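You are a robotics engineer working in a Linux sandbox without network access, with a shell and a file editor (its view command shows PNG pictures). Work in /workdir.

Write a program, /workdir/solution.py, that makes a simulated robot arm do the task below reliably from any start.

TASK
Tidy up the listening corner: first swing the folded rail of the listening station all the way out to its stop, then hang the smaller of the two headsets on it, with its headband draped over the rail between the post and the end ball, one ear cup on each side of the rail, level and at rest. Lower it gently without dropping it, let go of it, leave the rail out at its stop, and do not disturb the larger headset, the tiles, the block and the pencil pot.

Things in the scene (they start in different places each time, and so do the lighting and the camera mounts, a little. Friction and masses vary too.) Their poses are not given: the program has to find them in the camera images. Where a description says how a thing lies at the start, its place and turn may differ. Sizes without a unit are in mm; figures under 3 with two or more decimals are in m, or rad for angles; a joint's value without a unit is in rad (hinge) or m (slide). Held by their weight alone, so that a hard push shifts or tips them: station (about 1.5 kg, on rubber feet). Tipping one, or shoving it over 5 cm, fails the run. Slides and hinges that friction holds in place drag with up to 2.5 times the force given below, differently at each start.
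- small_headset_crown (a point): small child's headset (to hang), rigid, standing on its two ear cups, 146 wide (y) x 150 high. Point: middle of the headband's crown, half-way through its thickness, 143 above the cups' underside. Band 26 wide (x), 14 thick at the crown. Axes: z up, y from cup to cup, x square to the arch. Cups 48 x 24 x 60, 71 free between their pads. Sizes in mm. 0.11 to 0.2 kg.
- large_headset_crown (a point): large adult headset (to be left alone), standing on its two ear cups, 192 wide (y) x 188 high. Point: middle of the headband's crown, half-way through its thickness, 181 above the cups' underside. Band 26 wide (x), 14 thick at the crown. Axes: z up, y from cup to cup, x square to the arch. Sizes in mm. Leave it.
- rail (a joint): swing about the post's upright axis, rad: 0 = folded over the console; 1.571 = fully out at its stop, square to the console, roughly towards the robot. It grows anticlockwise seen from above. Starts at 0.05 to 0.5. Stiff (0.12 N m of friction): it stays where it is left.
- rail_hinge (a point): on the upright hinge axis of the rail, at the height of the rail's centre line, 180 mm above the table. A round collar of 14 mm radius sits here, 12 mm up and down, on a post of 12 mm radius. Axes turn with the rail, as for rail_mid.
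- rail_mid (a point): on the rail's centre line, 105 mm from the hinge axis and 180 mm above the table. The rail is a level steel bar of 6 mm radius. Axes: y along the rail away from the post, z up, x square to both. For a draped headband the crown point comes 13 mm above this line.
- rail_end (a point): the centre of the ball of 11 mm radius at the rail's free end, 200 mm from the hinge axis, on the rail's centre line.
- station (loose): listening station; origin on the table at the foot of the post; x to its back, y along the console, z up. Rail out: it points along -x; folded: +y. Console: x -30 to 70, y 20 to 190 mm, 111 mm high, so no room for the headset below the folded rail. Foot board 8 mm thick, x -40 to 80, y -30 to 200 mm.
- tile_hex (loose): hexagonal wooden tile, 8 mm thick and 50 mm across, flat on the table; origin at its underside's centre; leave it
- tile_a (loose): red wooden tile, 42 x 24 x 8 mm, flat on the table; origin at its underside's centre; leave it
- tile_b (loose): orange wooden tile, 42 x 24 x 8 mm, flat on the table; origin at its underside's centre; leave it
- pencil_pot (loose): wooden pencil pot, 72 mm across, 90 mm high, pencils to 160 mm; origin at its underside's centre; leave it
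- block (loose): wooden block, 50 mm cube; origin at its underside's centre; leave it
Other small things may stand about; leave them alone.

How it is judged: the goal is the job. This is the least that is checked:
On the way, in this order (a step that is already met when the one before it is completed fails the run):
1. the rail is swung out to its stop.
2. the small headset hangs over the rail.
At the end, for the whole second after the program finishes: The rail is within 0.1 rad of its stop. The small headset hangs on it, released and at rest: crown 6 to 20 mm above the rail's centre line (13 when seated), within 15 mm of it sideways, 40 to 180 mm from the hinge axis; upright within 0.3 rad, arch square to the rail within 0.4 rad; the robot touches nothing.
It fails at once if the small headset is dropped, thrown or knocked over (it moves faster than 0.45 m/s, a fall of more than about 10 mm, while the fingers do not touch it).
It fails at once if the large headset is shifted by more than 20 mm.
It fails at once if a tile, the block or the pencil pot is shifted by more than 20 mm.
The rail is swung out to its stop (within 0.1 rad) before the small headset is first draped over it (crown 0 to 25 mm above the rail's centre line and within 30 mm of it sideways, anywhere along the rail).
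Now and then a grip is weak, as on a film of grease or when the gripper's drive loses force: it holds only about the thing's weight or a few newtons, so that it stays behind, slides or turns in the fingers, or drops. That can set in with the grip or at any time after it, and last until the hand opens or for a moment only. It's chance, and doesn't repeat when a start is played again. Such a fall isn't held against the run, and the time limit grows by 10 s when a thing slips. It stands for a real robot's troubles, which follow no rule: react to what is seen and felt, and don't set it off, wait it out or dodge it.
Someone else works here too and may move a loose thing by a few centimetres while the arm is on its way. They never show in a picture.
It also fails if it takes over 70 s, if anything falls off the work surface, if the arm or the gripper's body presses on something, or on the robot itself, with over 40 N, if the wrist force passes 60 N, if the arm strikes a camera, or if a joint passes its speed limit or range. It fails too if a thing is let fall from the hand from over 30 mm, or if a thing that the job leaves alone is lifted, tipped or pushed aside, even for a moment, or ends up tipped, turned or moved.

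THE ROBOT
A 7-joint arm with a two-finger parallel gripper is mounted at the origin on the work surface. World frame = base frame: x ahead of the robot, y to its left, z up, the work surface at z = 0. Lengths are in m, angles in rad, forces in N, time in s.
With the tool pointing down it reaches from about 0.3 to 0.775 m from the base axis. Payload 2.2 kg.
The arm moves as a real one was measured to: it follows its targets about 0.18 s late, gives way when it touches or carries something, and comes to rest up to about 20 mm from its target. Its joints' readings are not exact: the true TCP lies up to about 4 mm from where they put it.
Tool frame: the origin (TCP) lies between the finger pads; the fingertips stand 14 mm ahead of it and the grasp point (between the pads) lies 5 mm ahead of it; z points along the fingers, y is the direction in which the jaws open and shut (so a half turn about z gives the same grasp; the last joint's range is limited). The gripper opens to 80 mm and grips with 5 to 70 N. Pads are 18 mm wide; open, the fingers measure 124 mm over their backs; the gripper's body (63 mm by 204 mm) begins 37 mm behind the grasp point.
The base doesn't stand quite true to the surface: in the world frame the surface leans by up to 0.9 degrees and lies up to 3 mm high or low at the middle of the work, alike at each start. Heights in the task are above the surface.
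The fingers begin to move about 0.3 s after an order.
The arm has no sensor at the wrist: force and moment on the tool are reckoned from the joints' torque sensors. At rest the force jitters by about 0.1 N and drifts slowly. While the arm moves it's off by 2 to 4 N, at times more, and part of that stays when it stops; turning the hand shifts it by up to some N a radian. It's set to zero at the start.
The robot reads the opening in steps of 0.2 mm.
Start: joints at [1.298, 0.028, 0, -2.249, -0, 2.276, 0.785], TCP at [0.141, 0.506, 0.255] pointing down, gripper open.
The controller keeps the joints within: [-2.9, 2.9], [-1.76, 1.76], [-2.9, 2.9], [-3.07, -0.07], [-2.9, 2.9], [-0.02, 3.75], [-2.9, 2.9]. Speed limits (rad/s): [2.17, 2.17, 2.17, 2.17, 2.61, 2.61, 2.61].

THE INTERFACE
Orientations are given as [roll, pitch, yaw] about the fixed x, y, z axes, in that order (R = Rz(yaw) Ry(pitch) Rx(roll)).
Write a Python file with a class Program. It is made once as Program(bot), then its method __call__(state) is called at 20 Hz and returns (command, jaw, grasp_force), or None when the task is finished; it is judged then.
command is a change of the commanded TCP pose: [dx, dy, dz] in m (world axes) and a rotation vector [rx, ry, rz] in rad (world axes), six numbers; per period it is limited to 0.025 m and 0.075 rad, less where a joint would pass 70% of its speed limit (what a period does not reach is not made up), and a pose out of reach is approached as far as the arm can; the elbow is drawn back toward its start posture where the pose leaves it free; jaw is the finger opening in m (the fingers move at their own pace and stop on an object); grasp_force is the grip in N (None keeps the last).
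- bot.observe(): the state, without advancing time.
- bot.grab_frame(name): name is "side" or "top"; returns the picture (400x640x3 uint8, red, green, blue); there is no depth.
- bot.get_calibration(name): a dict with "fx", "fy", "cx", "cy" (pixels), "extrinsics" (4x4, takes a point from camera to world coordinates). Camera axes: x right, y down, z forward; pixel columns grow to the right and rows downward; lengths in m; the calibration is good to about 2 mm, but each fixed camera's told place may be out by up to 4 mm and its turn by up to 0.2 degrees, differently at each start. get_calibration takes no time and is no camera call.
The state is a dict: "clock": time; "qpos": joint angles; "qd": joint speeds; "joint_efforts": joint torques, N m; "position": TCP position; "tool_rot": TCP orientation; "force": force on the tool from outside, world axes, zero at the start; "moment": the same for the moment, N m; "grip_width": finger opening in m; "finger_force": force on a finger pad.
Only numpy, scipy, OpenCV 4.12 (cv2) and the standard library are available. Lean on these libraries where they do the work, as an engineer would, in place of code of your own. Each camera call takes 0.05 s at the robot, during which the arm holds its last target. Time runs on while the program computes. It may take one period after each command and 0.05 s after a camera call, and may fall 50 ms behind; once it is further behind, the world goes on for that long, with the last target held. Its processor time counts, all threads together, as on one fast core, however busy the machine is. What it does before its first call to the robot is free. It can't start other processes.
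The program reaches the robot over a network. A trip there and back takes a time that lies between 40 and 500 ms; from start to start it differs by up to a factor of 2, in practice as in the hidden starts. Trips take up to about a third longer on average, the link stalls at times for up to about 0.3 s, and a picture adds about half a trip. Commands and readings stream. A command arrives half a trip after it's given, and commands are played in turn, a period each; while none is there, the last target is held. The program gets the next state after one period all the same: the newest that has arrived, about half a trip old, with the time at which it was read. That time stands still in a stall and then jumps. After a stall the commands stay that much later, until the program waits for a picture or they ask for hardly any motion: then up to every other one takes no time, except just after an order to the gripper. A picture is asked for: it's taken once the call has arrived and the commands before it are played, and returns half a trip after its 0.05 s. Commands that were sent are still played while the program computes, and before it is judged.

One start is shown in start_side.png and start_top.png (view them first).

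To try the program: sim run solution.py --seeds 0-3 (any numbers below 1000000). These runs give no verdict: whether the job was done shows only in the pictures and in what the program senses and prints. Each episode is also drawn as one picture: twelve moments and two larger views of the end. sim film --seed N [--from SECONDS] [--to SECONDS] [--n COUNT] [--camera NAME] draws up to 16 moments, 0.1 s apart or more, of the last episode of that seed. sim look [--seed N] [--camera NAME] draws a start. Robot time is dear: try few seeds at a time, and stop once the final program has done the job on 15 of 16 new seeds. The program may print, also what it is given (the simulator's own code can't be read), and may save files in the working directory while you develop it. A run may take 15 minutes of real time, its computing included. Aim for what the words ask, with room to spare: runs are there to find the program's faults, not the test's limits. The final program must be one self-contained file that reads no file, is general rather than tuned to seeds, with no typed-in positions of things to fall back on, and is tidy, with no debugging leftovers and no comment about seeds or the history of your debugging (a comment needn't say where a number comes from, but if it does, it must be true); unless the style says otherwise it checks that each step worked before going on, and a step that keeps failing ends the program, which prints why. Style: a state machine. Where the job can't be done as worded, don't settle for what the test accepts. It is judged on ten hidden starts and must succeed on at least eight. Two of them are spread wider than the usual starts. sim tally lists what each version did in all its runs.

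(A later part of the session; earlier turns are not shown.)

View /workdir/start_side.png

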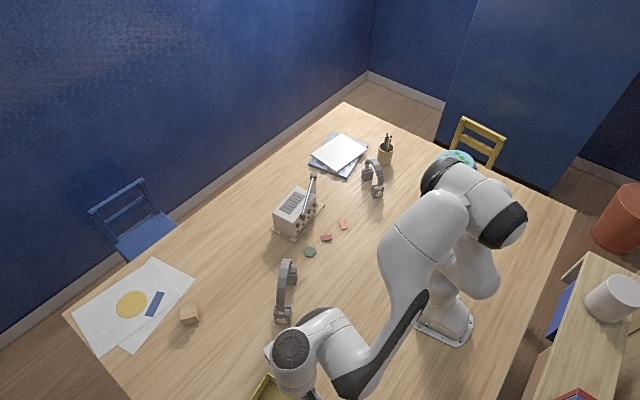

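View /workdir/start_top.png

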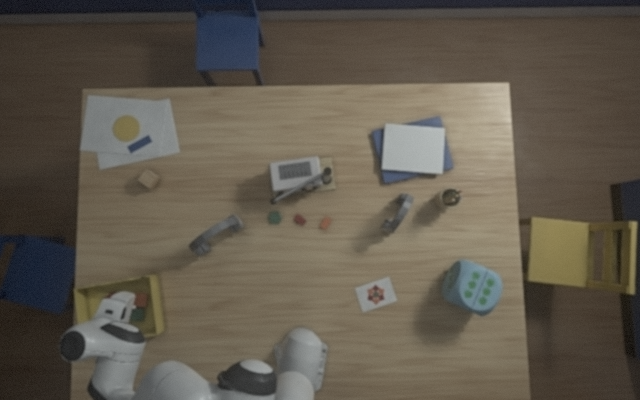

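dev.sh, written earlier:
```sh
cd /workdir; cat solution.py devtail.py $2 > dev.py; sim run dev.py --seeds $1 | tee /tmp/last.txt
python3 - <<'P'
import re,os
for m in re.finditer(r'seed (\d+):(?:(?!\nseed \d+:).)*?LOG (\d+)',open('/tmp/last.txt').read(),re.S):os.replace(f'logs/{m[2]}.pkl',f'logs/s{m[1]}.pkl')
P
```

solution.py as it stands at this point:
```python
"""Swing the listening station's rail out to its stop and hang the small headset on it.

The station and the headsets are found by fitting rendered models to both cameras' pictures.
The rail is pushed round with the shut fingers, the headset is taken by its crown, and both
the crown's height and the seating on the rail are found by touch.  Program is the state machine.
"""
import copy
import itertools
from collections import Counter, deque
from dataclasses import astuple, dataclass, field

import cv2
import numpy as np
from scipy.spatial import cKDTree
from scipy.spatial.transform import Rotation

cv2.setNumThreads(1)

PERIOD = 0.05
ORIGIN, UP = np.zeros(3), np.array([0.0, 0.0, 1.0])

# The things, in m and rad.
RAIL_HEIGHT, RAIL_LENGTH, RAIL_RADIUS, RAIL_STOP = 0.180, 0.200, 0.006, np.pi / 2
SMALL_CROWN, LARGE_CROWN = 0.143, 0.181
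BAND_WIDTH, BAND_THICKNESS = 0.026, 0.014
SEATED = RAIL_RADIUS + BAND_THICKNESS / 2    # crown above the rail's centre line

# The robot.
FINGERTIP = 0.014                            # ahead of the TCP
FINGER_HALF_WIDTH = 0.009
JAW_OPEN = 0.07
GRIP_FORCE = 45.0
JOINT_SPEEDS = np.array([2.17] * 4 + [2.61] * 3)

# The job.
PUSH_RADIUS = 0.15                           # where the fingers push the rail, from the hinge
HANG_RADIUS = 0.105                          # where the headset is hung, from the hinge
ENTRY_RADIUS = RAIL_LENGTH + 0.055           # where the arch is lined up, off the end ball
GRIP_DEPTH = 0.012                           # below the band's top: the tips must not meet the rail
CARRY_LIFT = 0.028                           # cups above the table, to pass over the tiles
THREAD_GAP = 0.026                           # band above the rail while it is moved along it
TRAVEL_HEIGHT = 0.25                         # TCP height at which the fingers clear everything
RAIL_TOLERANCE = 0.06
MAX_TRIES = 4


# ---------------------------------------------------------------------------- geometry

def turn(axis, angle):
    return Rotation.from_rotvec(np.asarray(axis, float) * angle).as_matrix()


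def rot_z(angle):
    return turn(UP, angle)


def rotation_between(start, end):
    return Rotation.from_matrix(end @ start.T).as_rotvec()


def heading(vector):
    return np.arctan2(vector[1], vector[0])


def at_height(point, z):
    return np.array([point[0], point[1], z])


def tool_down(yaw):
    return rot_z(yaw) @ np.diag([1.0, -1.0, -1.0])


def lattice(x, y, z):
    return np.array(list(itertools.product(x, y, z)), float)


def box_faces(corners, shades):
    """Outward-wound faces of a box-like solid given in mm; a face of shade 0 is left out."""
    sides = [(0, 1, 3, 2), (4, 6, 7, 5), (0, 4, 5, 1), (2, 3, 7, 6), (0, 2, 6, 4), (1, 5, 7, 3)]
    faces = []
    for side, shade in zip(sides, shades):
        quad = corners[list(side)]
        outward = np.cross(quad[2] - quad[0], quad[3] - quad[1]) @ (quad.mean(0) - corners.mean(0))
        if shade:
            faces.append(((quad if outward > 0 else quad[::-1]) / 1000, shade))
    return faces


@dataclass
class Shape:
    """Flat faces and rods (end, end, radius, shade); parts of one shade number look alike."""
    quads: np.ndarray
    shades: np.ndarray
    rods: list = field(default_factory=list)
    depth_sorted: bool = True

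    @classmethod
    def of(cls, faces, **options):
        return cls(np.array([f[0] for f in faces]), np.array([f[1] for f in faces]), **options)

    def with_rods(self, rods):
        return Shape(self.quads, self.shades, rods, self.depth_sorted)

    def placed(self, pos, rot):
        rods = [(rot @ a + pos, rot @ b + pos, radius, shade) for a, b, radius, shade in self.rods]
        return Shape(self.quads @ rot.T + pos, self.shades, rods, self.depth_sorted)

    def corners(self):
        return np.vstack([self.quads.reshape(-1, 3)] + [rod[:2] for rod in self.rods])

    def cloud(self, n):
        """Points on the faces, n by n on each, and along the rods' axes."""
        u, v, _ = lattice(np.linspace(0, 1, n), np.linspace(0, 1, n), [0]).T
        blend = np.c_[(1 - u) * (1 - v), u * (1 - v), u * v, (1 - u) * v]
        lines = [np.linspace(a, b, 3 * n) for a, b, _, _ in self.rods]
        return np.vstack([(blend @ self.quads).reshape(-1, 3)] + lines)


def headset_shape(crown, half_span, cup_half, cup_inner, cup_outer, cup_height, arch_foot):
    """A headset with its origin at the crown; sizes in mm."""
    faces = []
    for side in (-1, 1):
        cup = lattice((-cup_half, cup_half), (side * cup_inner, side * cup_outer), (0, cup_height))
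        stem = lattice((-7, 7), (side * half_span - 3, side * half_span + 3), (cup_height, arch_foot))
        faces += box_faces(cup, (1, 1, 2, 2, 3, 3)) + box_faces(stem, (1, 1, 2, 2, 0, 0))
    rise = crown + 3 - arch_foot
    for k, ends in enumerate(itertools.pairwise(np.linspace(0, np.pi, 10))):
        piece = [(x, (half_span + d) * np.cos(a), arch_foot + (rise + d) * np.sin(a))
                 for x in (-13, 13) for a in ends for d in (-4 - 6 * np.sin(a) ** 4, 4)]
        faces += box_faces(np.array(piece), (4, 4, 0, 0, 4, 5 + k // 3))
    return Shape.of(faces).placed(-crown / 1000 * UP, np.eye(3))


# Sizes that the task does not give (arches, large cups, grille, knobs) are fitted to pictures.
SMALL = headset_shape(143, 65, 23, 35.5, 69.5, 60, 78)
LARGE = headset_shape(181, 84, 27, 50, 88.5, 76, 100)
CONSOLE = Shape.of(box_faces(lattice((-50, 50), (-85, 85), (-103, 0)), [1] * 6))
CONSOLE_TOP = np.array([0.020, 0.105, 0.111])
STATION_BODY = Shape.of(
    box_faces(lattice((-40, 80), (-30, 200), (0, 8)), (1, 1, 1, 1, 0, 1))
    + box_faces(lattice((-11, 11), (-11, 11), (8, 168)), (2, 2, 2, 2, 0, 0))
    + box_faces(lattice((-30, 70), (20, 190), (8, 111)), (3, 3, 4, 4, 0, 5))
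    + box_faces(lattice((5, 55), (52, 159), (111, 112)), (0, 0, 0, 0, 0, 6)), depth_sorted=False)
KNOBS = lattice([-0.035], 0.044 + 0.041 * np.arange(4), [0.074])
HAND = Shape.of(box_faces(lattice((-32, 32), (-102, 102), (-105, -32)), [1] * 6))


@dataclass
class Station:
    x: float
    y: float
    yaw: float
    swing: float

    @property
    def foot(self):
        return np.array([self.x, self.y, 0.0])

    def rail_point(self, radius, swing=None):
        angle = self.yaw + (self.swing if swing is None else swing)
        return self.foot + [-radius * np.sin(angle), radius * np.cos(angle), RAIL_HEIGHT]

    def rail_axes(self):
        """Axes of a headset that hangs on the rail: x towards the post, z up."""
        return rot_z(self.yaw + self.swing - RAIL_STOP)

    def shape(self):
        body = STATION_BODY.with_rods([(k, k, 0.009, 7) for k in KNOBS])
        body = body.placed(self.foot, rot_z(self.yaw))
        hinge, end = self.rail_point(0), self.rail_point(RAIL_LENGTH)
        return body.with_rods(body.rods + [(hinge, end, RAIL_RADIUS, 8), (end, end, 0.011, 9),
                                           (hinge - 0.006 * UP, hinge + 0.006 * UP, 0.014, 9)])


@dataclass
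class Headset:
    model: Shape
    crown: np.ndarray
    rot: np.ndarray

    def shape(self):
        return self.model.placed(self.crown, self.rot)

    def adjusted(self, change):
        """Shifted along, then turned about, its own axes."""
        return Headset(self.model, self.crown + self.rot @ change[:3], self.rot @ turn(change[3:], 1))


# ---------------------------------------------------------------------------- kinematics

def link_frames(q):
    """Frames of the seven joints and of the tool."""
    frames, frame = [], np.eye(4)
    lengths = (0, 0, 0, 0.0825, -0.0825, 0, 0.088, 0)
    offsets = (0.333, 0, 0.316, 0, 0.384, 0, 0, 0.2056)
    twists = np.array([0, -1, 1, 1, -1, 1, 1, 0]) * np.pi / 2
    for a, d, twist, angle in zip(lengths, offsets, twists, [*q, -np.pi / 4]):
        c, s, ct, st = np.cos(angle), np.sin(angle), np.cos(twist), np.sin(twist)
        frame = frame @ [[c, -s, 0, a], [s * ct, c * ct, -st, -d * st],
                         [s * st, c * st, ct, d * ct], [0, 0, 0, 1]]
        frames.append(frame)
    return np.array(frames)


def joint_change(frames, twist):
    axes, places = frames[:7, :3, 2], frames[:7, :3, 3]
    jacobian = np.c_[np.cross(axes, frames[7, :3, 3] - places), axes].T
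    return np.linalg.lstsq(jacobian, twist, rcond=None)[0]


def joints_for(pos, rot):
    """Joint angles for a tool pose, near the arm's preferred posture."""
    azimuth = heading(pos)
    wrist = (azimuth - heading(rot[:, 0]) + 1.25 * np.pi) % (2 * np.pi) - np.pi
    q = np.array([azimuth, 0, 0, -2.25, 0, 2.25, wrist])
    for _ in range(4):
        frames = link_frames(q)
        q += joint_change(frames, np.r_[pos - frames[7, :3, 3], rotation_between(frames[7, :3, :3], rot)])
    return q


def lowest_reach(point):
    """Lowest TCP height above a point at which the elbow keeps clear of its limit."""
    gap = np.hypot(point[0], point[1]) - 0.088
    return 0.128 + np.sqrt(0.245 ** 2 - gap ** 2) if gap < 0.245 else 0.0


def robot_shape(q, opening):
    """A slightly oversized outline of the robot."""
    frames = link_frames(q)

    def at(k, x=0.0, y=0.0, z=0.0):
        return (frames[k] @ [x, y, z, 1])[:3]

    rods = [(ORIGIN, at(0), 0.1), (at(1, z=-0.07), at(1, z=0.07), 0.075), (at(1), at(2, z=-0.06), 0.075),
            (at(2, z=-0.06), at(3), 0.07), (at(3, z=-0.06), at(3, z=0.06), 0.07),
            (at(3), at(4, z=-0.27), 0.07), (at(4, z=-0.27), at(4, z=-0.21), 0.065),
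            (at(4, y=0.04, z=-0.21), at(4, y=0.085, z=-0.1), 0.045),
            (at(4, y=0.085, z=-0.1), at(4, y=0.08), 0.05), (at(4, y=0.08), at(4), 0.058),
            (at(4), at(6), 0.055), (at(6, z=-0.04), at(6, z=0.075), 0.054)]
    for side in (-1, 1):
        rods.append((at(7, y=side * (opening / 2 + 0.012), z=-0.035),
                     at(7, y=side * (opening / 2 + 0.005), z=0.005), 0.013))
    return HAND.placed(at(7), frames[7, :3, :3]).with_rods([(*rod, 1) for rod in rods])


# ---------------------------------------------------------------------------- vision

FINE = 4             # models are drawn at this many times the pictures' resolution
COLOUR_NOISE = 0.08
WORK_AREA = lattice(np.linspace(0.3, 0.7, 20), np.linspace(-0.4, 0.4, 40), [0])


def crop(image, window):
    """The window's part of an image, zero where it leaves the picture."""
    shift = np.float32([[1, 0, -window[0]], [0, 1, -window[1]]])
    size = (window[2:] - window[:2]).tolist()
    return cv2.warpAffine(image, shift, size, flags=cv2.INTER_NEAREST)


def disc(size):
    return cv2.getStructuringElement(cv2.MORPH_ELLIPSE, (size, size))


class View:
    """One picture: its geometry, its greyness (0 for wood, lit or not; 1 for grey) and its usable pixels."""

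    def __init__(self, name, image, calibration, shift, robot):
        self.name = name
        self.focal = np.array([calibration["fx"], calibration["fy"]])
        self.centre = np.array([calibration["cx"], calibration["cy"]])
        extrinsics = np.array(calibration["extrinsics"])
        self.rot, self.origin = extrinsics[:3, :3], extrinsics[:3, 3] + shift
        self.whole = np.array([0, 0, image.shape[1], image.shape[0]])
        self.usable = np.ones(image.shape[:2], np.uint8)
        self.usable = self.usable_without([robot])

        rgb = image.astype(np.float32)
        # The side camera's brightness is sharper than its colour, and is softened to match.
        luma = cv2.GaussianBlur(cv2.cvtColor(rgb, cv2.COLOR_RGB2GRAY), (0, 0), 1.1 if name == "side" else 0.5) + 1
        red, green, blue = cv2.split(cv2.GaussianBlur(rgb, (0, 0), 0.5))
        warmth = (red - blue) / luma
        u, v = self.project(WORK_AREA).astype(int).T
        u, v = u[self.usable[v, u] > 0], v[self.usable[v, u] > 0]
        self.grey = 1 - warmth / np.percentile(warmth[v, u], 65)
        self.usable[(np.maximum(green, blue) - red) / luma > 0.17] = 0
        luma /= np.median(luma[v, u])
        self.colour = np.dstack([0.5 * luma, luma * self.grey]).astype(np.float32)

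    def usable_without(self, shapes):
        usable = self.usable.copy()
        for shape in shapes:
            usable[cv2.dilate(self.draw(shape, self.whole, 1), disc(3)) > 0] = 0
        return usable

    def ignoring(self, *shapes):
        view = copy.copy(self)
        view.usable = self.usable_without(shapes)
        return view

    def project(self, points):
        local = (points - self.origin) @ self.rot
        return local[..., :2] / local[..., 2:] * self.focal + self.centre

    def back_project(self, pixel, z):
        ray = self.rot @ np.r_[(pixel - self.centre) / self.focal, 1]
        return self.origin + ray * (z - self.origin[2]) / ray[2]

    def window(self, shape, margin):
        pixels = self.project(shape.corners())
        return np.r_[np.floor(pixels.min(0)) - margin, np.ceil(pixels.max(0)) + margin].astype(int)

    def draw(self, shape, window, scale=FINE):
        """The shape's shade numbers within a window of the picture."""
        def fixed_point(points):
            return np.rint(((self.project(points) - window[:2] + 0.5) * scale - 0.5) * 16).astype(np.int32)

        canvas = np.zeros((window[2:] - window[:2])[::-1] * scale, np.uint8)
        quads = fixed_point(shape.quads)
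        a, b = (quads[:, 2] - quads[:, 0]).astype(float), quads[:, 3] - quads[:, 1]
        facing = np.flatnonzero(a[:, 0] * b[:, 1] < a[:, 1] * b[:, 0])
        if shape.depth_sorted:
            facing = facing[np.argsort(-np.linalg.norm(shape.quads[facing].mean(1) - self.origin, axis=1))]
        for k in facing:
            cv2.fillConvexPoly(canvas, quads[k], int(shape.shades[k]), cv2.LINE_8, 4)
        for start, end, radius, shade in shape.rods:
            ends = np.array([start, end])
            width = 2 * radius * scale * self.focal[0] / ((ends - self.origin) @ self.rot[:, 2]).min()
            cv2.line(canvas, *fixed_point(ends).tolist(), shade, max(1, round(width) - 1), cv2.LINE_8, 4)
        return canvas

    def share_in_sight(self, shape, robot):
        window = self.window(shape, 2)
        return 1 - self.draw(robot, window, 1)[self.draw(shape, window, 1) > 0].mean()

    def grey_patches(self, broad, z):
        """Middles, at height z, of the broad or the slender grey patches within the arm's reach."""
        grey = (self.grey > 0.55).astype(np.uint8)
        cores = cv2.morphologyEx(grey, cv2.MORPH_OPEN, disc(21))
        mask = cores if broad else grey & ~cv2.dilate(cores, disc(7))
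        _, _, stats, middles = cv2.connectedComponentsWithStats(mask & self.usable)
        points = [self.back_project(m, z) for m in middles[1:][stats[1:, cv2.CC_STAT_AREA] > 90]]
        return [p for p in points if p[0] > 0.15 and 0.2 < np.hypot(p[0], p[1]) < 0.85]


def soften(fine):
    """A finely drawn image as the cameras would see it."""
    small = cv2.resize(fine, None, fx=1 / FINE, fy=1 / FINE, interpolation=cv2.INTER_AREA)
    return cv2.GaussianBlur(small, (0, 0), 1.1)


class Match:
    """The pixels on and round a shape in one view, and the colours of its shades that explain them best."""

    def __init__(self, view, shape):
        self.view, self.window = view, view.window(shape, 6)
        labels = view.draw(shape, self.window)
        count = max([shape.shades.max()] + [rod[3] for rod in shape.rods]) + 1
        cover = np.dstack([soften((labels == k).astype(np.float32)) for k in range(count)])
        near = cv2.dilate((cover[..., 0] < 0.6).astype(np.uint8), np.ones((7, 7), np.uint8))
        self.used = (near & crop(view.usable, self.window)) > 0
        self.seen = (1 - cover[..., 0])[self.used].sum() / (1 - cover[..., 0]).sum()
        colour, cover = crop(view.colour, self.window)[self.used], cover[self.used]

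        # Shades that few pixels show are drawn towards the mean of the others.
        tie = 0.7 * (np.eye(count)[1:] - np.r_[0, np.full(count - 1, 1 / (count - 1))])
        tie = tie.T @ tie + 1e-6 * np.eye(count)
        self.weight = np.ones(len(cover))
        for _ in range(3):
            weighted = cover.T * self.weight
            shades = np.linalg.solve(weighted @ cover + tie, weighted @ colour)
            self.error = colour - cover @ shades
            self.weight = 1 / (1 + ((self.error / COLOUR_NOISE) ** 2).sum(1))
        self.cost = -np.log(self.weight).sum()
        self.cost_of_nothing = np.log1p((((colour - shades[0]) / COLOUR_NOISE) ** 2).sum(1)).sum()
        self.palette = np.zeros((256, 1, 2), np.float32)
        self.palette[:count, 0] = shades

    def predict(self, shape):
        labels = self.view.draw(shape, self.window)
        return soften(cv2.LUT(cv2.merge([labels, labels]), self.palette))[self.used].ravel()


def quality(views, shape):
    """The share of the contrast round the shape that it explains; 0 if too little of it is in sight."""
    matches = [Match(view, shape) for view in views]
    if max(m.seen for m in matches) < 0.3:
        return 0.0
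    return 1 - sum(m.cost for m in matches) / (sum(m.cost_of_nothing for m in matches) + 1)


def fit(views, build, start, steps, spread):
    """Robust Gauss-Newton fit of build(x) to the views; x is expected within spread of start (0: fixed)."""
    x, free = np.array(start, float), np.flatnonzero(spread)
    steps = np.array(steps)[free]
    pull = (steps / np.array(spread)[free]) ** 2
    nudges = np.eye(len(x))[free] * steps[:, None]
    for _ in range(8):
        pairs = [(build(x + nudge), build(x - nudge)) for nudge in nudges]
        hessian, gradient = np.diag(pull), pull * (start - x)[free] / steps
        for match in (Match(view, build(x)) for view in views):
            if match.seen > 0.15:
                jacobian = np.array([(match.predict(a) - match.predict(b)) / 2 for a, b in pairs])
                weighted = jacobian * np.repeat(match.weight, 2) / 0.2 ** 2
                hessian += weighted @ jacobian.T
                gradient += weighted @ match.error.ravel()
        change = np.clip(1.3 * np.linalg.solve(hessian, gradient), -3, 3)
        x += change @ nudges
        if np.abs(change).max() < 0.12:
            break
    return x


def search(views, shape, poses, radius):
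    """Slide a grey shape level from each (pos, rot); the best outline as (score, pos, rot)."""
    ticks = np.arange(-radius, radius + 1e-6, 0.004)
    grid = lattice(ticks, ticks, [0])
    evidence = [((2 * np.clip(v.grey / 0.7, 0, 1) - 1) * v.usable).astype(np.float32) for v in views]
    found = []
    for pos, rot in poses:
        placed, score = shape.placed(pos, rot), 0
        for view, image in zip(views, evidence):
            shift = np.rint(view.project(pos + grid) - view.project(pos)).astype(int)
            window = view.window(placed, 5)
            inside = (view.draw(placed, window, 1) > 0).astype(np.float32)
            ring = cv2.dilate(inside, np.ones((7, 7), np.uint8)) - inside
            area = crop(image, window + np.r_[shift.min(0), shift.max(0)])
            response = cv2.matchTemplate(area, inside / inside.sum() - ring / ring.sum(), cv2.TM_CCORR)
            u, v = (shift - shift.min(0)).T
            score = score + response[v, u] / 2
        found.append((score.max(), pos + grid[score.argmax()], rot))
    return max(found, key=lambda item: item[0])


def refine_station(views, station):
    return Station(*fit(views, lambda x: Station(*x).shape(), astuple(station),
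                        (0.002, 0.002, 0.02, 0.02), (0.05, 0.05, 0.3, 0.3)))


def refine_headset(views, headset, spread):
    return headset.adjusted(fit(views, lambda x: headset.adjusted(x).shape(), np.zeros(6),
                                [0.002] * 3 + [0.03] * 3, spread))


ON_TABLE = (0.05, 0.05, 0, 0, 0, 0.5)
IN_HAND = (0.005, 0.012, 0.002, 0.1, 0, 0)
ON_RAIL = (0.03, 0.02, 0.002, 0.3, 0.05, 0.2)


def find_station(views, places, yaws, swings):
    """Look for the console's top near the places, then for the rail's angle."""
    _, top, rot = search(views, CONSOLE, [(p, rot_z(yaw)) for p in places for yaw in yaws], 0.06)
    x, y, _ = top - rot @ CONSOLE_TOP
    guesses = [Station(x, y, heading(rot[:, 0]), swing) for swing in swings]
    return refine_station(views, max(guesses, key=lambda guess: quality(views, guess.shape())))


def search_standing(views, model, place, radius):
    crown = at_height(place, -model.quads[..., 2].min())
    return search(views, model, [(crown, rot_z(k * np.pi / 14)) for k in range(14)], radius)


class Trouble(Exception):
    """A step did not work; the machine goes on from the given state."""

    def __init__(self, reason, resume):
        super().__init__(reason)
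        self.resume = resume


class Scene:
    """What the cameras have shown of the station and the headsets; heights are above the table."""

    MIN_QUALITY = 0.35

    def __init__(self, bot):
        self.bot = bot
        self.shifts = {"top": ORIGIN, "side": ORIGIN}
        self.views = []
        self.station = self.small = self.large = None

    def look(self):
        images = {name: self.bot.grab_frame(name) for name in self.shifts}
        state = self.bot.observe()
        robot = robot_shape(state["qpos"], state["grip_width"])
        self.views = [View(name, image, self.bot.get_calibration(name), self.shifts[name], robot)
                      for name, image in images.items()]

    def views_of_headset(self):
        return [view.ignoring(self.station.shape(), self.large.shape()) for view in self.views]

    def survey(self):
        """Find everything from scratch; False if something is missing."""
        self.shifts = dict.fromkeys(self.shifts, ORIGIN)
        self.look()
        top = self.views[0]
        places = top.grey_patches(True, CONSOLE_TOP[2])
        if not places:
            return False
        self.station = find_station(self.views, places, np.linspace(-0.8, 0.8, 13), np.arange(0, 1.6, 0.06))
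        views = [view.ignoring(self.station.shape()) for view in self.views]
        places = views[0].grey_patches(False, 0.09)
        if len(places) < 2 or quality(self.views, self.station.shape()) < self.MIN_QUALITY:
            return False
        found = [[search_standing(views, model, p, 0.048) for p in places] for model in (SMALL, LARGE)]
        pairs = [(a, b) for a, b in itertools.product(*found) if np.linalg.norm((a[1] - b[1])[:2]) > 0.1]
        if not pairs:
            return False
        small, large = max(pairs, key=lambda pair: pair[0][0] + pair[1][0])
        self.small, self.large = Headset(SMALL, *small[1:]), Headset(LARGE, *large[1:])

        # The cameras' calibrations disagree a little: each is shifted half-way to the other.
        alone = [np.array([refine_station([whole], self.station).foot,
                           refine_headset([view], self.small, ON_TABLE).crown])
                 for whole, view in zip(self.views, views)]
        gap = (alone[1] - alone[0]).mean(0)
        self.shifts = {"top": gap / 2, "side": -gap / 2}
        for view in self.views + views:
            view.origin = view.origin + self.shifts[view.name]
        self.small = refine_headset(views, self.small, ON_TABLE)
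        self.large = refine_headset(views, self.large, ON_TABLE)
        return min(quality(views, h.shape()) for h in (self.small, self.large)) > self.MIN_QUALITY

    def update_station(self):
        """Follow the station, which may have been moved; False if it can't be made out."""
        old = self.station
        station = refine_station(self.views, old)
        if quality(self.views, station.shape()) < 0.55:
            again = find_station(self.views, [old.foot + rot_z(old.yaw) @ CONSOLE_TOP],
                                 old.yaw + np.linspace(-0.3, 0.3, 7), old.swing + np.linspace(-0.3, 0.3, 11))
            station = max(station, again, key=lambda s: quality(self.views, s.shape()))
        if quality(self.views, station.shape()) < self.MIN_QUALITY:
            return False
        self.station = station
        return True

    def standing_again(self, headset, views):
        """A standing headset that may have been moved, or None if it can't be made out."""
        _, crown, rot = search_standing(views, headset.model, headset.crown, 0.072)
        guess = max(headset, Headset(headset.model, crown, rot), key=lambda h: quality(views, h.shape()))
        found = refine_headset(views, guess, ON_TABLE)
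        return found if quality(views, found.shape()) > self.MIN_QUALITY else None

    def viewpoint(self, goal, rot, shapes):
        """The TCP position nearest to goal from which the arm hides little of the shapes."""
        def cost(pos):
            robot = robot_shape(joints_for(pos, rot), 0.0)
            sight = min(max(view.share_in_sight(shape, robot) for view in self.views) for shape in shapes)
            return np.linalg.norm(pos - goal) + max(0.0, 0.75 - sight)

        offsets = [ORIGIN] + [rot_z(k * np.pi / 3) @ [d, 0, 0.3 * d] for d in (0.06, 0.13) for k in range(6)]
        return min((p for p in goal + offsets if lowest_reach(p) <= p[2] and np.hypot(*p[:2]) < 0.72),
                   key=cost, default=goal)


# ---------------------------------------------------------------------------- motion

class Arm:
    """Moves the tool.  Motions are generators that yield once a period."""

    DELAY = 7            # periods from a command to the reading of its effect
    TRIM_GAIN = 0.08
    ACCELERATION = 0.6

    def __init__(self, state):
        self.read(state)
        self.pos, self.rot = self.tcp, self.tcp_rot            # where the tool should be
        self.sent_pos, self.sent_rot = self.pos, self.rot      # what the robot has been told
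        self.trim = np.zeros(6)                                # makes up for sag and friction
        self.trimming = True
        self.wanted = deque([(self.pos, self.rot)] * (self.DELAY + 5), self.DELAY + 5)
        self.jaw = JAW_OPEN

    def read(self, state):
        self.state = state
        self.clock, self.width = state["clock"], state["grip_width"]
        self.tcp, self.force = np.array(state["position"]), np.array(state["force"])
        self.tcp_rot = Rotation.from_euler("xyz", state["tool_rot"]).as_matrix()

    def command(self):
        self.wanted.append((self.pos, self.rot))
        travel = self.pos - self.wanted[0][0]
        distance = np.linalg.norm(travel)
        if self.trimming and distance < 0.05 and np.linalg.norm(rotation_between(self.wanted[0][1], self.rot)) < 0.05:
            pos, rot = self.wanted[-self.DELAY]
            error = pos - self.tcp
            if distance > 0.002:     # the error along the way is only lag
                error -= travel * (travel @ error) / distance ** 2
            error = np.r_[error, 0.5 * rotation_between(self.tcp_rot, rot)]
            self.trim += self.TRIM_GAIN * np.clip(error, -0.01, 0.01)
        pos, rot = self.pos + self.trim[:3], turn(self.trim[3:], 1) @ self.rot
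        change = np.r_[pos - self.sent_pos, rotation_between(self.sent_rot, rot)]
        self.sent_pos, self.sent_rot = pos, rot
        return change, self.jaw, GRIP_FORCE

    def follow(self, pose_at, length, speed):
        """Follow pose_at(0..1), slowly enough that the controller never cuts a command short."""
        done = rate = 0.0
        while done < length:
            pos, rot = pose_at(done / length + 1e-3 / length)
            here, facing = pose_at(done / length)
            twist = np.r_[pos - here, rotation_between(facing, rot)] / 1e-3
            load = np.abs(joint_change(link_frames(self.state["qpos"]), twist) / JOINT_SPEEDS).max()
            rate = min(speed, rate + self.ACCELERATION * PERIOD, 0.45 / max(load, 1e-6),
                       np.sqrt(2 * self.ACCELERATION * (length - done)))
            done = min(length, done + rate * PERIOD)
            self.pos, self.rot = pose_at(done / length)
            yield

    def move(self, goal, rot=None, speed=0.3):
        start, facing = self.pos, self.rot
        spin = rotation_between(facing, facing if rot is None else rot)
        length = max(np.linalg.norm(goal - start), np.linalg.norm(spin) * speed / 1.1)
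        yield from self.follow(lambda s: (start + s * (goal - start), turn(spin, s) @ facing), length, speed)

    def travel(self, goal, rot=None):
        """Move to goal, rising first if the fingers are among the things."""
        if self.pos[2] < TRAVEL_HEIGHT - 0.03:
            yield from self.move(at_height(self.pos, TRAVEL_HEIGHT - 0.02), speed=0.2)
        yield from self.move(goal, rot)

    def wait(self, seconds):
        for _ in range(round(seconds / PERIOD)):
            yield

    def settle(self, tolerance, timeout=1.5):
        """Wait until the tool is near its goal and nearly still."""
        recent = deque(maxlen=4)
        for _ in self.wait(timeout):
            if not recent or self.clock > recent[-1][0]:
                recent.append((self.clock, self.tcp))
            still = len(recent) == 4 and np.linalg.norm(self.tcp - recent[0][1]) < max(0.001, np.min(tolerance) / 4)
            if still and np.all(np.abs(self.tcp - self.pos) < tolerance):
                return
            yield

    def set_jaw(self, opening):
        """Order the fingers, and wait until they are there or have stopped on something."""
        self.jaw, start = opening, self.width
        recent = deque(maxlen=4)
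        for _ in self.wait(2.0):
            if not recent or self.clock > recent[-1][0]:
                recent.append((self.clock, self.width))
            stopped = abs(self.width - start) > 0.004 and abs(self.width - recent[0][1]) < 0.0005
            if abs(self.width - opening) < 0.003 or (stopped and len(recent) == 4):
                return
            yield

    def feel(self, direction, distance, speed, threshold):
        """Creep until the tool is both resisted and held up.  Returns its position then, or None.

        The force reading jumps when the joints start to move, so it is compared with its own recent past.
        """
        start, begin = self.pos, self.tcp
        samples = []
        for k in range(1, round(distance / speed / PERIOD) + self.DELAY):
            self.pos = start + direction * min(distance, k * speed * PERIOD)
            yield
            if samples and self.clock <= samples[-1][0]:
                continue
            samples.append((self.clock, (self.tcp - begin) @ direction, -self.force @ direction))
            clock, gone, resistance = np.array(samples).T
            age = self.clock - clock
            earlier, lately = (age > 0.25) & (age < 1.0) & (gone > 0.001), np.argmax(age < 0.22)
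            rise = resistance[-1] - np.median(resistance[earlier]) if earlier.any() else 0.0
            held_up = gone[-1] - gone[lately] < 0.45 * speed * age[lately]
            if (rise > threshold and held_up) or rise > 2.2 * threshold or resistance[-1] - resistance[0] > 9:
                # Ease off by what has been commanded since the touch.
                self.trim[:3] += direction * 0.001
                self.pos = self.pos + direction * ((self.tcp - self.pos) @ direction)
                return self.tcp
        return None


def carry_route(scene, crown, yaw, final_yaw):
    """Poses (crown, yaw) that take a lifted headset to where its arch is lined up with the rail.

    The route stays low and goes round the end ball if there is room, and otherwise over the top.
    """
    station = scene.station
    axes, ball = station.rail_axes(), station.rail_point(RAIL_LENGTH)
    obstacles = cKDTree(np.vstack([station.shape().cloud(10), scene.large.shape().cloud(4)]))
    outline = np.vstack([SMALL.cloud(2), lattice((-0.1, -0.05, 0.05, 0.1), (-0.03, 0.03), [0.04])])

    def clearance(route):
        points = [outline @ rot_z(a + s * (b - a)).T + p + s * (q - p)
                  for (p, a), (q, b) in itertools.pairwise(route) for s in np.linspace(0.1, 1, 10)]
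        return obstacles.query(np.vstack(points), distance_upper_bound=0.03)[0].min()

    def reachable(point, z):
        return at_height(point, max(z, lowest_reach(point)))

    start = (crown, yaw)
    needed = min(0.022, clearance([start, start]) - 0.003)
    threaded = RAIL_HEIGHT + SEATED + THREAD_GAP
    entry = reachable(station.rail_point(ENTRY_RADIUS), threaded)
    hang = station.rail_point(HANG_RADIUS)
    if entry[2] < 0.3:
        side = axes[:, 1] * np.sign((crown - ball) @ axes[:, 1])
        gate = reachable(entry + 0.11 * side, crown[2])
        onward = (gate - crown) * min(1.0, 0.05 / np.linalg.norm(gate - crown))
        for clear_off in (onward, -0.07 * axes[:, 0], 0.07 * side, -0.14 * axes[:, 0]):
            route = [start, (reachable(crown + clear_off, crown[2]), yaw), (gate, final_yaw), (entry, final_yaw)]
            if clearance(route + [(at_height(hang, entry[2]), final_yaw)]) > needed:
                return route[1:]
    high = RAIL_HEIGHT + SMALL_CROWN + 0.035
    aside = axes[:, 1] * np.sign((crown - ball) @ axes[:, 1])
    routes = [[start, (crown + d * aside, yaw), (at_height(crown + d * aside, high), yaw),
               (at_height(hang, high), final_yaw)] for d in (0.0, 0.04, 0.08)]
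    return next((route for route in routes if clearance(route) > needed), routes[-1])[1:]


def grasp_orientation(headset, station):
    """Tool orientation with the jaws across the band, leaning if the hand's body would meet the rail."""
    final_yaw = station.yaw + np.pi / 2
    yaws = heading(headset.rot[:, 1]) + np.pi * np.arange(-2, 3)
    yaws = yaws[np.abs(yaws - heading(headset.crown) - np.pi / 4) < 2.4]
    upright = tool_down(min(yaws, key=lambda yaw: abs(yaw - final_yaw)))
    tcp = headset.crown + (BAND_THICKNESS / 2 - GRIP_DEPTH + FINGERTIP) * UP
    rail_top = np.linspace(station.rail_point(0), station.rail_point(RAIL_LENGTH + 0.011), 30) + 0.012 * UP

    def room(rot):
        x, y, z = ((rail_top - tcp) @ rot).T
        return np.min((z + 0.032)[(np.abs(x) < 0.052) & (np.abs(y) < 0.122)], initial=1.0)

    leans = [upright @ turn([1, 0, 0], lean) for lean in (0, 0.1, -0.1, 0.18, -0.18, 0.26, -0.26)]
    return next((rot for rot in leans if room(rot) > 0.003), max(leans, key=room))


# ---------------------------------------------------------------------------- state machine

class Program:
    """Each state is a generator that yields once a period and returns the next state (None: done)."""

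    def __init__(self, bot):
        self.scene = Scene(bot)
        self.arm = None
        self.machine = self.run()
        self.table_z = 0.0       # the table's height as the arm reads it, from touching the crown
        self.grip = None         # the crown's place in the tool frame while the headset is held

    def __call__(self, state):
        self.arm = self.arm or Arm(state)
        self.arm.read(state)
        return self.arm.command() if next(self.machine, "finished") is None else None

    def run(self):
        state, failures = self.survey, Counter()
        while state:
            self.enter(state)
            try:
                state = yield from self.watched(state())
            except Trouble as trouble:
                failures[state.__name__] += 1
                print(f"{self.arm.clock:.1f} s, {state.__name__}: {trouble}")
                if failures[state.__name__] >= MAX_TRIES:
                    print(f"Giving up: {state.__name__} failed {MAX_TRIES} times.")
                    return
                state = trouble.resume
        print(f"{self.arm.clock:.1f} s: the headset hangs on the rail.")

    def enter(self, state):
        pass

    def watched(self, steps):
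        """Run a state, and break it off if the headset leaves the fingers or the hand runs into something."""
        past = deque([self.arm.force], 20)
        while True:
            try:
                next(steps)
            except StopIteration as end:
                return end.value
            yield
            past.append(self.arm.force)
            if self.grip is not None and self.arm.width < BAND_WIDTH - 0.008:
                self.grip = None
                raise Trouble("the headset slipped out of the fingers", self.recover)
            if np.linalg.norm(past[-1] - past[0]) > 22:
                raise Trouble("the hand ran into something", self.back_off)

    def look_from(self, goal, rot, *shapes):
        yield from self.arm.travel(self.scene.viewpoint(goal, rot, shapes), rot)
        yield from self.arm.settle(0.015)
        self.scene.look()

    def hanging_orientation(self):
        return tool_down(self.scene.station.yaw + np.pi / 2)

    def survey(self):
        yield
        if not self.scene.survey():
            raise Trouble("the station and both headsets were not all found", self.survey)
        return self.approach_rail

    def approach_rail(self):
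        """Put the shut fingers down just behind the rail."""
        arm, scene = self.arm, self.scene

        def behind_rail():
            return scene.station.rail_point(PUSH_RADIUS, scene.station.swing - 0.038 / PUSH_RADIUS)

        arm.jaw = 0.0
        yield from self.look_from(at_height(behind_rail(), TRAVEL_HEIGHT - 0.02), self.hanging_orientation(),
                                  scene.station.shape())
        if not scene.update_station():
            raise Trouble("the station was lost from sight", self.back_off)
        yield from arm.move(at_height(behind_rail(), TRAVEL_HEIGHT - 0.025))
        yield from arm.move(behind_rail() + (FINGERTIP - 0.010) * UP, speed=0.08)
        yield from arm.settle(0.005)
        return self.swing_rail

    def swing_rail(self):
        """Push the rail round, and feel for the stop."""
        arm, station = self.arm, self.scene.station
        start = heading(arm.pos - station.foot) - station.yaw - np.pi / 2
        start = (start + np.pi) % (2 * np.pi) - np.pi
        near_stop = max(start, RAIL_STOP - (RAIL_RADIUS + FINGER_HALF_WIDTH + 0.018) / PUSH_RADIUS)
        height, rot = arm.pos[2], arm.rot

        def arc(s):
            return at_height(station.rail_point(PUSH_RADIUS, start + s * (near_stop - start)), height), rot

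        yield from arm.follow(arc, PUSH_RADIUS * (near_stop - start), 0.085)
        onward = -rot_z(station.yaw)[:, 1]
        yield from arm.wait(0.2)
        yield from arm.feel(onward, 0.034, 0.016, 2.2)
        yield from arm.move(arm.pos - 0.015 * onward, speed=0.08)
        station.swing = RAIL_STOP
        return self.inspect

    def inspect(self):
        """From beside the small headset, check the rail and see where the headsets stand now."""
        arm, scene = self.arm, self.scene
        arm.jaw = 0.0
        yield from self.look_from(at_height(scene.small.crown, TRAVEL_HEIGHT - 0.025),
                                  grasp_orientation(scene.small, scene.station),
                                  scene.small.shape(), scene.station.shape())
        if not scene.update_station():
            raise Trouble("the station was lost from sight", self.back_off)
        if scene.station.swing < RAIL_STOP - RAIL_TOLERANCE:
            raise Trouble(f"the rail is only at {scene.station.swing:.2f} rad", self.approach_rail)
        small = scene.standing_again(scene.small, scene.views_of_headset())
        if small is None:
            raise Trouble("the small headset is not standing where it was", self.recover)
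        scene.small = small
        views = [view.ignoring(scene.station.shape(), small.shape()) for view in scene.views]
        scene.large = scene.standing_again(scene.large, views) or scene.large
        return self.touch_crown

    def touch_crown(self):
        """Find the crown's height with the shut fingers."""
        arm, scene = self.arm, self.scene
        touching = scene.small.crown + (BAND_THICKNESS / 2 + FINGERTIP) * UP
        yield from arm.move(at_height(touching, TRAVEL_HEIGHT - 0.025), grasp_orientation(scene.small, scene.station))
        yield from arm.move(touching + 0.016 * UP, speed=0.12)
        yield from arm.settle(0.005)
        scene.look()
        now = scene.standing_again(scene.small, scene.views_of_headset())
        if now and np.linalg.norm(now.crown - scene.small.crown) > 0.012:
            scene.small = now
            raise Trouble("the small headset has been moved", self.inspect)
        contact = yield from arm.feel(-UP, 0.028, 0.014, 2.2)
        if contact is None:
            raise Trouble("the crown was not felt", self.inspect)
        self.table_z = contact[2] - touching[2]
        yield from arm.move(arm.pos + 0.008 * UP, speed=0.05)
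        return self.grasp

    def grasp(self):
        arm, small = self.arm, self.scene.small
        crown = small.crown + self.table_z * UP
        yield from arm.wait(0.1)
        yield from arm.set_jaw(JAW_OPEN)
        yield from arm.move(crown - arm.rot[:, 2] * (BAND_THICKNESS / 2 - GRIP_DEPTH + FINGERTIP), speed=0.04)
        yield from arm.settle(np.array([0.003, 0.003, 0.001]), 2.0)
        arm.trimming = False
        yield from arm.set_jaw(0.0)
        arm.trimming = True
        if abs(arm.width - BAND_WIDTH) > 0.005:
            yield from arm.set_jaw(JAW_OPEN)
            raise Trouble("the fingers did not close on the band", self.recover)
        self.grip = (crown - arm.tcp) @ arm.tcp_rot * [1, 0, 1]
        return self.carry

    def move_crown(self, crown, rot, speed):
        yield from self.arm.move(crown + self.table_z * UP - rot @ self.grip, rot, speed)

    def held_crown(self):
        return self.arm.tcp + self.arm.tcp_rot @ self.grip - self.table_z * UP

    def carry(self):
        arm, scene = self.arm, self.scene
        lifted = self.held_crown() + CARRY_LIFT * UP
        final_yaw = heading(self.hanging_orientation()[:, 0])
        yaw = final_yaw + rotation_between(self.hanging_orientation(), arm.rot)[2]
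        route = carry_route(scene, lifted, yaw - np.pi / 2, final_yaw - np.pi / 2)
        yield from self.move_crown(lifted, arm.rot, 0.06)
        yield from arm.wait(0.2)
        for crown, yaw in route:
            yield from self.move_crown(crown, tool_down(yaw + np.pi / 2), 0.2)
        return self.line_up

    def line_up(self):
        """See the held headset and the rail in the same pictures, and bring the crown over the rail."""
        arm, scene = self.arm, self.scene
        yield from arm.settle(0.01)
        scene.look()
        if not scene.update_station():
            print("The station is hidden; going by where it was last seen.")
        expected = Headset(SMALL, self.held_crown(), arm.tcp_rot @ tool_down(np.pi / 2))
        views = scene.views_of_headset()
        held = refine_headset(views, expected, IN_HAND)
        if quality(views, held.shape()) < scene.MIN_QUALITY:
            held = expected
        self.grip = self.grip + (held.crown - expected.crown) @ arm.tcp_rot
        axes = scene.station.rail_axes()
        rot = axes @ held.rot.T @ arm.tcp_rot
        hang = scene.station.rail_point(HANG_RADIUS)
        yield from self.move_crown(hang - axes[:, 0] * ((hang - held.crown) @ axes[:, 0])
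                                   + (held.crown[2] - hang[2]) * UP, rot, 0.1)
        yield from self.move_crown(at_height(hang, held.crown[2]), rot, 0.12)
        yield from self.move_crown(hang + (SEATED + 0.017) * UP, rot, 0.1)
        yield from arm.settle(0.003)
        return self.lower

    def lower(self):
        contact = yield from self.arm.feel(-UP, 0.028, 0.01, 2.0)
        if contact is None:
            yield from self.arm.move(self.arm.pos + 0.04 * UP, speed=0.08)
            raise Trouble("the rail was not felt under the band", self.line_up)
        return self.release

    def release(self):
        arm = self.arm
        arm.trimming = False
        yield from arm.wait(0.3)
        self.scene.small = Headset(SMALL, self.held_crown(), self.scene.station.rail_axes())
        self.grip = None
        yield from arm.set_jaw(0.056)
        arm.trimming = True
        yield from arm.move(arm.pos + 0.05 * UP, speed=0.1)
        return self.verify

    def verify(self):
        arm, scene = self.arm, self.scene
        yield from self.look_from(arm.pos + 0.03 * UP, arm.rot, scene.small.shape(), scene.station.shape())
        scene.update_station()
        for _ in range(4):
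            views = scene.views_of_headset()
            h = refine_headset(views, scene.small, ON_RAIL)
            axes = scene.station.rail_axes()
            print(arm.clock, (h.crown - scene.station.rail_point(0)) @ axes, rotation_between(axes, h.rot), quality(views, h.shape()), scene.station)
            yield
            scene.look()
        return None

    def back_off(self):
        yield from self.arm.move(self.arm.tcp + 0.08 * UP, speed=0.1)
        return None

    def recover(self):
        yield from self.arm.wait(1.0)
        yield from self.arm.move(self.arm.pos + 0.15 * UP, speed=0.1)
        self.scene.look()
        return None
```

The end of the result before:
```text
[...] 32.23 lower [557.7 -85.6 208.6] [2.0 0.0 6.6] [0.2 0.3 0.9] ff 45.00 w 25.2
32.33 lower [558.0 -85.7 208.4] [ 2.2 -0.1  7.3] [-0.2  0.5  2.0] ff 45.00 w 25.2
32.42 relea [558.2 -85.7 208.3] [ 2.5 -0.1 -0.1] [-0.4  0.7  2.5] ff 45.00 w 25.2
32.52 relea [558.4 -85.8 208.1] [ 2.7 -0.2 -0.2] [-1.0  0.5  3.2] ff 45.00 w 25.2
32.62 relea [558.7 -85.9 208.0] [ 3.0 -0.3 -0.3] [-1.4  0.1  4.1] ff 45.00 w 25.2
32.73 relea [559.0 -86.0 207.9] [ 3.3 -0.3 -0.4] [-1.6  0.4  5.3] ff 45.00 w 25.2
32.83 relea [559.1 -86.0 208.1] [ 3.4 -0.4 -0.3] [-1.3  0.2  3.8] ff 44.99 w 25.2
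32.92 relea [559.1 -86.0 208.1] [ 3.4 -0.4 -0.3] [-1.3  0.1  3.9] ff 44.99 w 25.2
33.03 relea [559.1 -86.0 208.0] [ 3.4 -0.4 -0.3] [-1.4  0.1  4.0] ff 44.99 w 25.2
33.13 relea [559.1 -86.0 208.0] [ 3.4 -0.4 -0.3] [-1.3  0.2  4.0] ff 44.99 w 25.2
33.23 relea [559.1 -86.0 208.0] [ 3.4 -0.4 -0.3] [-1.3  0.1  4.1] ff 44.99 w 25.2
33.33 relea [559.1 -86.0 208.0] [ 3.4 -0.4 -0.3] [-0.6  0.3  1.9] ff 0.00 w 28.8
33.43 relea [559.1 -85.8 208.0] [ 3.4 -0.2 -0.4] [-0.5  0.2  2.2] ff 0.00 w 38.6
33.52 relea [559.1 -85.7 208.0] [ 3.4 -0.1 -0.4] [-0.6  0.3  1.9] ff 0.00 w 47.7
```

```bash
cd /workdir; python3 - <<'E'
s=open('solution.py').read()
a=s.index('    def feel(');b=s.index('def carry_route')
s=s[:a]+'''    def feel(self, direction, limit, speed):
        """Creep until the tool is resisted and held up, or level with limit.  Returns where it touched, or None.

        The wrist force jumps when the joints start to move, so it is compared with its own recent past.
        The pads' force is clean, but tells of a touch only while they hold nothing.
        """
        begin, samples = self.tcp, []
        for _ in self.wait(((limit - self.pos) @ direction + 0.025) / speed):
            self.pos = self.pos + direction * speed * PERIOD
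            yield
            if samples and self.clock <= samples[-1][0]:
                continue
            pads = self.state["finger_force"] if self.width < 0.004 else 0.0
            samples.append((self.clock, (self.tcp - begin) @ direction, -self.force @ direction, pads))
            clock, gone, resistance, pads = np.array(samples).T
            age = self.clock - clock
            earlier, lately = (age > 0.25) & (age < 1.0) & (gone > 0.001), np.argmax(age < 0.22)
            rise = 0.0
            if earlier.any():
                rise = max(resistance[-1] - np.median(resistance[earlier]), 3 * (pads[-1] - np.median(pads[earlier])))
            held_up = gone[-1] - gone[lately] < 0.45 * speed * age[lately]
            touched = (rise > 2.0 and held_up) or rise > 4.5 or resistance[-1] - resistance[0] > 9
            if touched or (self.tcp - limit) @ direction > 0:
                self.pos = self.pos + direction * ((self.tcp - self.pos) @ direction)
                return self.tcp if touched else None
        return None


'''+s[b:]
s=s.replace("yield from arm.feel(onward, 0.034, 0.016, 2.2)","yield from arm.feel(onward, station.rail_point(PUSH_RADIUS, RAIL_STOP), 0.018)")
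s=s.replace("arm.feel(-UP, 0.028, 0.014, 2.2)","arm.feel(-UP, touching - 0.010 * UP, 0.016)")
s=s.replace("""self.arm.feel(-UP, 0.028, 0.01, 2.0)""","""self.arm.feel(-UP, at_height(self.arm.tcp, RAIL_HEIGHT + SEATED + self.table_z + self.grip[2] - 0.009), 0.01)""")
open('solution.py','w').write(s)
E
bash dev.sh 1-6 | cut -c1-200 | sed 's/np.float64//g'
```

```text
seed 1: ran (38.38 s, 0.88 s of it while the program computed)
  peaks (forces smoothed over 0.04 s; joint_speed as a share of its limit): {'wrist_N': 4.17, 'joint_speed': 0.39}
  printed:
    LOG 363735
    34.9583 [-0.1023 -0.0008  0.0143] [ 0.0031 -0.0641 -0.0244] 0.6183608449156565 Station(x=(0.6982349560177474), y=(0.00723843218670547), yaw=(0.11148474475941951), swi
    35.5083 [-0.1026 -0.0007  0.0146] [ 0.0052 -0.0645 -0.0258] 0.6228041010711483 Station(x=(0.6982349560177474), y=(0.00723843218670547), yaw=(0.11148474475941951), swi
    35.8917 [-0.1019 -0.0008  0.0141] [ 0.0041 -0.0603 -0.0236] 0.6160170077772833 Station(x=(0.6982349560177474), y=(0.00723843218670547), yaw=(0.11148474475941951), swi
    36.3 [-0.1024 -0.0007  0.0145] [ 0.0015 -0.0653 -0.0256] 0.6171130872713534 Station(x=(0.6982349560177474), y=(0.00723843218670547), yaw=(0.11148474475941951), swing=
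    36.7 s: the headset hangs on the rail.
    LOG 363735 survey@0.0 approac@0.0 swing_r@5.8 inspect@11.4 touch_c@14.0 grasp@17.9 carry@22.3 line_up@25.9 lower@30.1 release@32.5 verify@34.1 tz 0.0
seed 2: ran (42.16 s, 1.02 s of it while the program computed)
  peaks (forces smoothed over 0.04 s; joint_speed as a share of its limit): {'wrist_N': 3.42, 'joint_speed': 0.3}; upsets: ['small_headset was moved 19 mm at 14.9 s']
  printed:
    LOG 721087
    15.7 s, touch_crown: the small headset has been moved
    38.4417 [-0.0997 -0.0053  0.0127] [ 0.0496 -0.0292 -0.0276] 0.5828736737813152 Station(x=(0.6091137283336048), y=(-0.017685715114926472), yaw=(-0.24265456346604644), 
    39.125 [-0.0998 -0.0055  0.0129] [ 0.0518 -0.0317 -0.0296] 0.5865017267679676 Station(x=(0.6091137283336048), y=(-0.017685715114926472), yaw=(-0.24265456346604644), s
    39.55 [-0.1003 -0.0051  0.0134] [ 0.0512 -0.0323 -0.0285] 0.5857902969539261 Station(x=(0.6091137283336048), y=(-0.017685715114926472), yaw=(-0.24265456346604644), sw
    39.9667 [-0.0996 -0.0056  0.0126] [ 0.0521 -0.0297 -0.0304] 0.5856982463082974 Station(x=(0.6091137283336048), y=(-0.017685715114926472), yaw=(-0.24265456346604644), 
    40.4 s: the headset hangs on the rail.
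    LOG 721087 survey@0.0 approac@0.0 swing_r@5.7 inspect@11.2 touch_c@13.7 inspect@15.7 touch_c@17.1 grasp@21.3 carry@25.7 line_up@29.2 lower@32.7 release@35.7 verify@37.4 tz 0.3
seed 3: ran (40.35 s, 0.92 s of it while the program computed)
  peaks (forces smoothed over 0.04 s; joint_speed as a share of its limit): {'wrist_N': 5.31, 'joint_speed': 0.39}; upsets: ['small_headset was moved 25 mm at 2.0 s']
  printed:
    LOG 227943
    36.7167 [-0.0975 -0.0058  0.0115] [ 0.0098 -0.0254 -0.0182] 0.4901947241680831 Station(x=(0.6716712049429355), y=(-0.08807208678195641), yaw=(-0.039716177960271895), 
    37.425 [-0.0974 -0.0058  0.0115] [ 0.009  -0.0258 -0.0176] 0.48787116629435967 Station(x=(0.6716712049429355), y=(-0.08807208678195641), yaw=(-0.039716177960271895), 
    37.8333 [-0.0976 -0.0054  0.0118] [ 0.0082 -0.0283 -0.0198] 0.48960049040599807 Station(x=(0.6716712049429355), y=(-0.08807208678195641), yaw=(-0.039716177960271895),
    38.2333 [-0.0973 -0.0055  0.0114] [ 0.0076 -0.0247 -0.0176] 0.48887544364606594 Station(x=(0.6716712049429355), y=(-0.08807208678195641), yaw=(-0.039716177960271895),
    38.6 s: the headset hangs on the rail.
    LOG 227943 survey@0.0 approac@0.0 swing_r@6.0 inspect@11.7 touch_c@14.3 grasp@19.0 carry@23.8 line_up@27.4 lower@30.9 release@34.2 verify@35.9 tz 3.9
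seed 4: ran (39.55 s, 0.95 s of it while the program computed)
  peaks (forces smoothed over 0.04 s; joint_speed as a share of its limit): {'wrist_N': 6.72, 'joint_speed': 0.48}
  printed:
    LOG 324277
    35.8833 [-0.0963 -0.0031  0.01  ] [ 0.0114 -0.0218 -0.0343] 0.5860032563648935 Station(x=(0.633172705092416), y=(-0.07303629539980754), yaw=(-0.2686647826283903), swi
    36.55 [-0.0965 -0.0025  0.0102] [ 0.0064 -0.019  -0.0378] 0.5799274649239646 Station(x=(0.633172705092416), y=(-0.07303629539980754), yaw=(-0.2686647826283903), swing
    36.9083 [-0.0964 -0.0021  0.0101] [ 0.0037 -0.0193 -0.0309] 0.576553512257706 Station(x=(0.633172705092416), y=(-0.07303629539980754), yaw=(-0.2686647826283903), swin
    37.2667 [-0.0962 -0.0026  0.0101] [ 0.0063 -0.0189 -0.0353] 0.5824684616145435 Station(x=(0.633172705092416), y=(-0.07303629539980754), yaw=(-0.2686647826283903), swi
    37.9 s: the headset hangs on the rail.
    LOG 324277 survey@0.0 approac@0.0 swing_r@6.1 inspect@11.1 touch_c@14.2 grasp@18.0 carry@22.6 line_up@26.2 lower@30.4 release@33.2 verify@34.9 tz 3.9
seed 5: ran (39.53 s, 0.91 s of it while the program computed)
  peaks (forces smoothed over 0.04 s; joint_speed as a share of its limit): {'wrist_N': 4.41, 'joint_speed': 0.48}
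  printed:
    LOG 081597
    35.975 [-0.101  -0.003   0.0107] [-0.0051 -0.0388 -0.0275] 0.6467754382567998 Station(x=(0.5768823299742478), y=(-0.05667971974224658), yaw=(-0.15395331490356332), sw
    36.625 [-0.1013 -0.003   0.0108] [-0.003  -0.0364 -0.0249] 0.642356664993937 Station(x=(0.5768823299742478), y=(-0.05667971974224658), yaw=(-0.15395331490356332), swi
    36.975 [-0.1011 -0.0031  0.0108] [-0.0026 -0.0367 -0.0245] 0.6443568026013466 Station(x=(0.5768823299742478), y=(-0.05667971974224658), yaw=(-0.15395331490356332), sw
    37.5167 [-0.1009 -0.0033  0.0105] [-0.0037 -0.0413 -0.0258] 0.6480222876842618 Station(x=(0.5768823299742478), y=(-0.05667971974224658), yaw=(-0.15395331490356332), s
    37.9 s: the headset hangs on the rail.
    LOG 081597 survey@0.0 approac@0.0 swing_r@5.9 inspect@11.4 touch_c@14.5 grasp@18.1 carry@22.6 line_up@26.3 lower@30.5 release@33.2 verify@35.0 tz 3.1
seed 6: ran (36.31 s, 0.87 s of it while the program computed)
  peaks (forces smoothed over 0.04 s; joint_speed as a share of its limit): {'wrist_N': 3.8, 'joint_speed': 0.33}
  printed:
    LOG 241542
    33.2 [-0.1036 -0.0021  0.0161] [ 0.0374 -0.0199 -0.0801] 0.4988288974062197 Station(x=(0.6090897496250572), y=(-0.1776020634948046), yaw=(-0.12593655440633106), swing
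    33.6333 [-0.1038 -0.0028  0.0151] [ 0.0788 -0.0324 -0.087 ] 0.503807107257378 Station(x=(0.6090897496250572), y=(-0.1776020634948046), yaw=(-0.12593655440633106), swi
    33.9833 [-0.1036 -0.0026  0.0157] [ 0.0378 -0.0266 -0.0837] 0.4975202976769336 Station(x=(0.6090897496250572), y=(-0.1776020634948046), yaw=(-0.12593655440633106), sw
    34.3333 [-0.1037 -0.0019  0.0158] [ 0.0587 -0.025  -0.0833] 0.5198984904716184 Station(x=(0.6090897496250572), y=(-0.1776020634948046), yaw=(-0.12593655440633106), sw
    34.7 s: the headset hangs on the rail.
    LOG 241542 survey@0.0 approac@0.0 swing_r@6.2 inspect@10.9 touch_c@12.6 grasp@17.2 carry@21.8 line_up@24.6 lower@28.4 release@30.8 verify@32.4 tz 1.9
seed 1 drawn, picture: /workdir/pics/film_20_1.png
seed 2 drawn, picture: /workdir/pics/film_20_2.png
seed 3 drawn, picture: /workdir/pics/film_20_3.png
seed 4 drawn, picture: /workdir/pics/film_20_4.png
seed 5 drawn, picture: /workdir/pics/film_20_5.png
seed 6 drawn, picture: /workdir/pics/film_20_6.png
6 run
```

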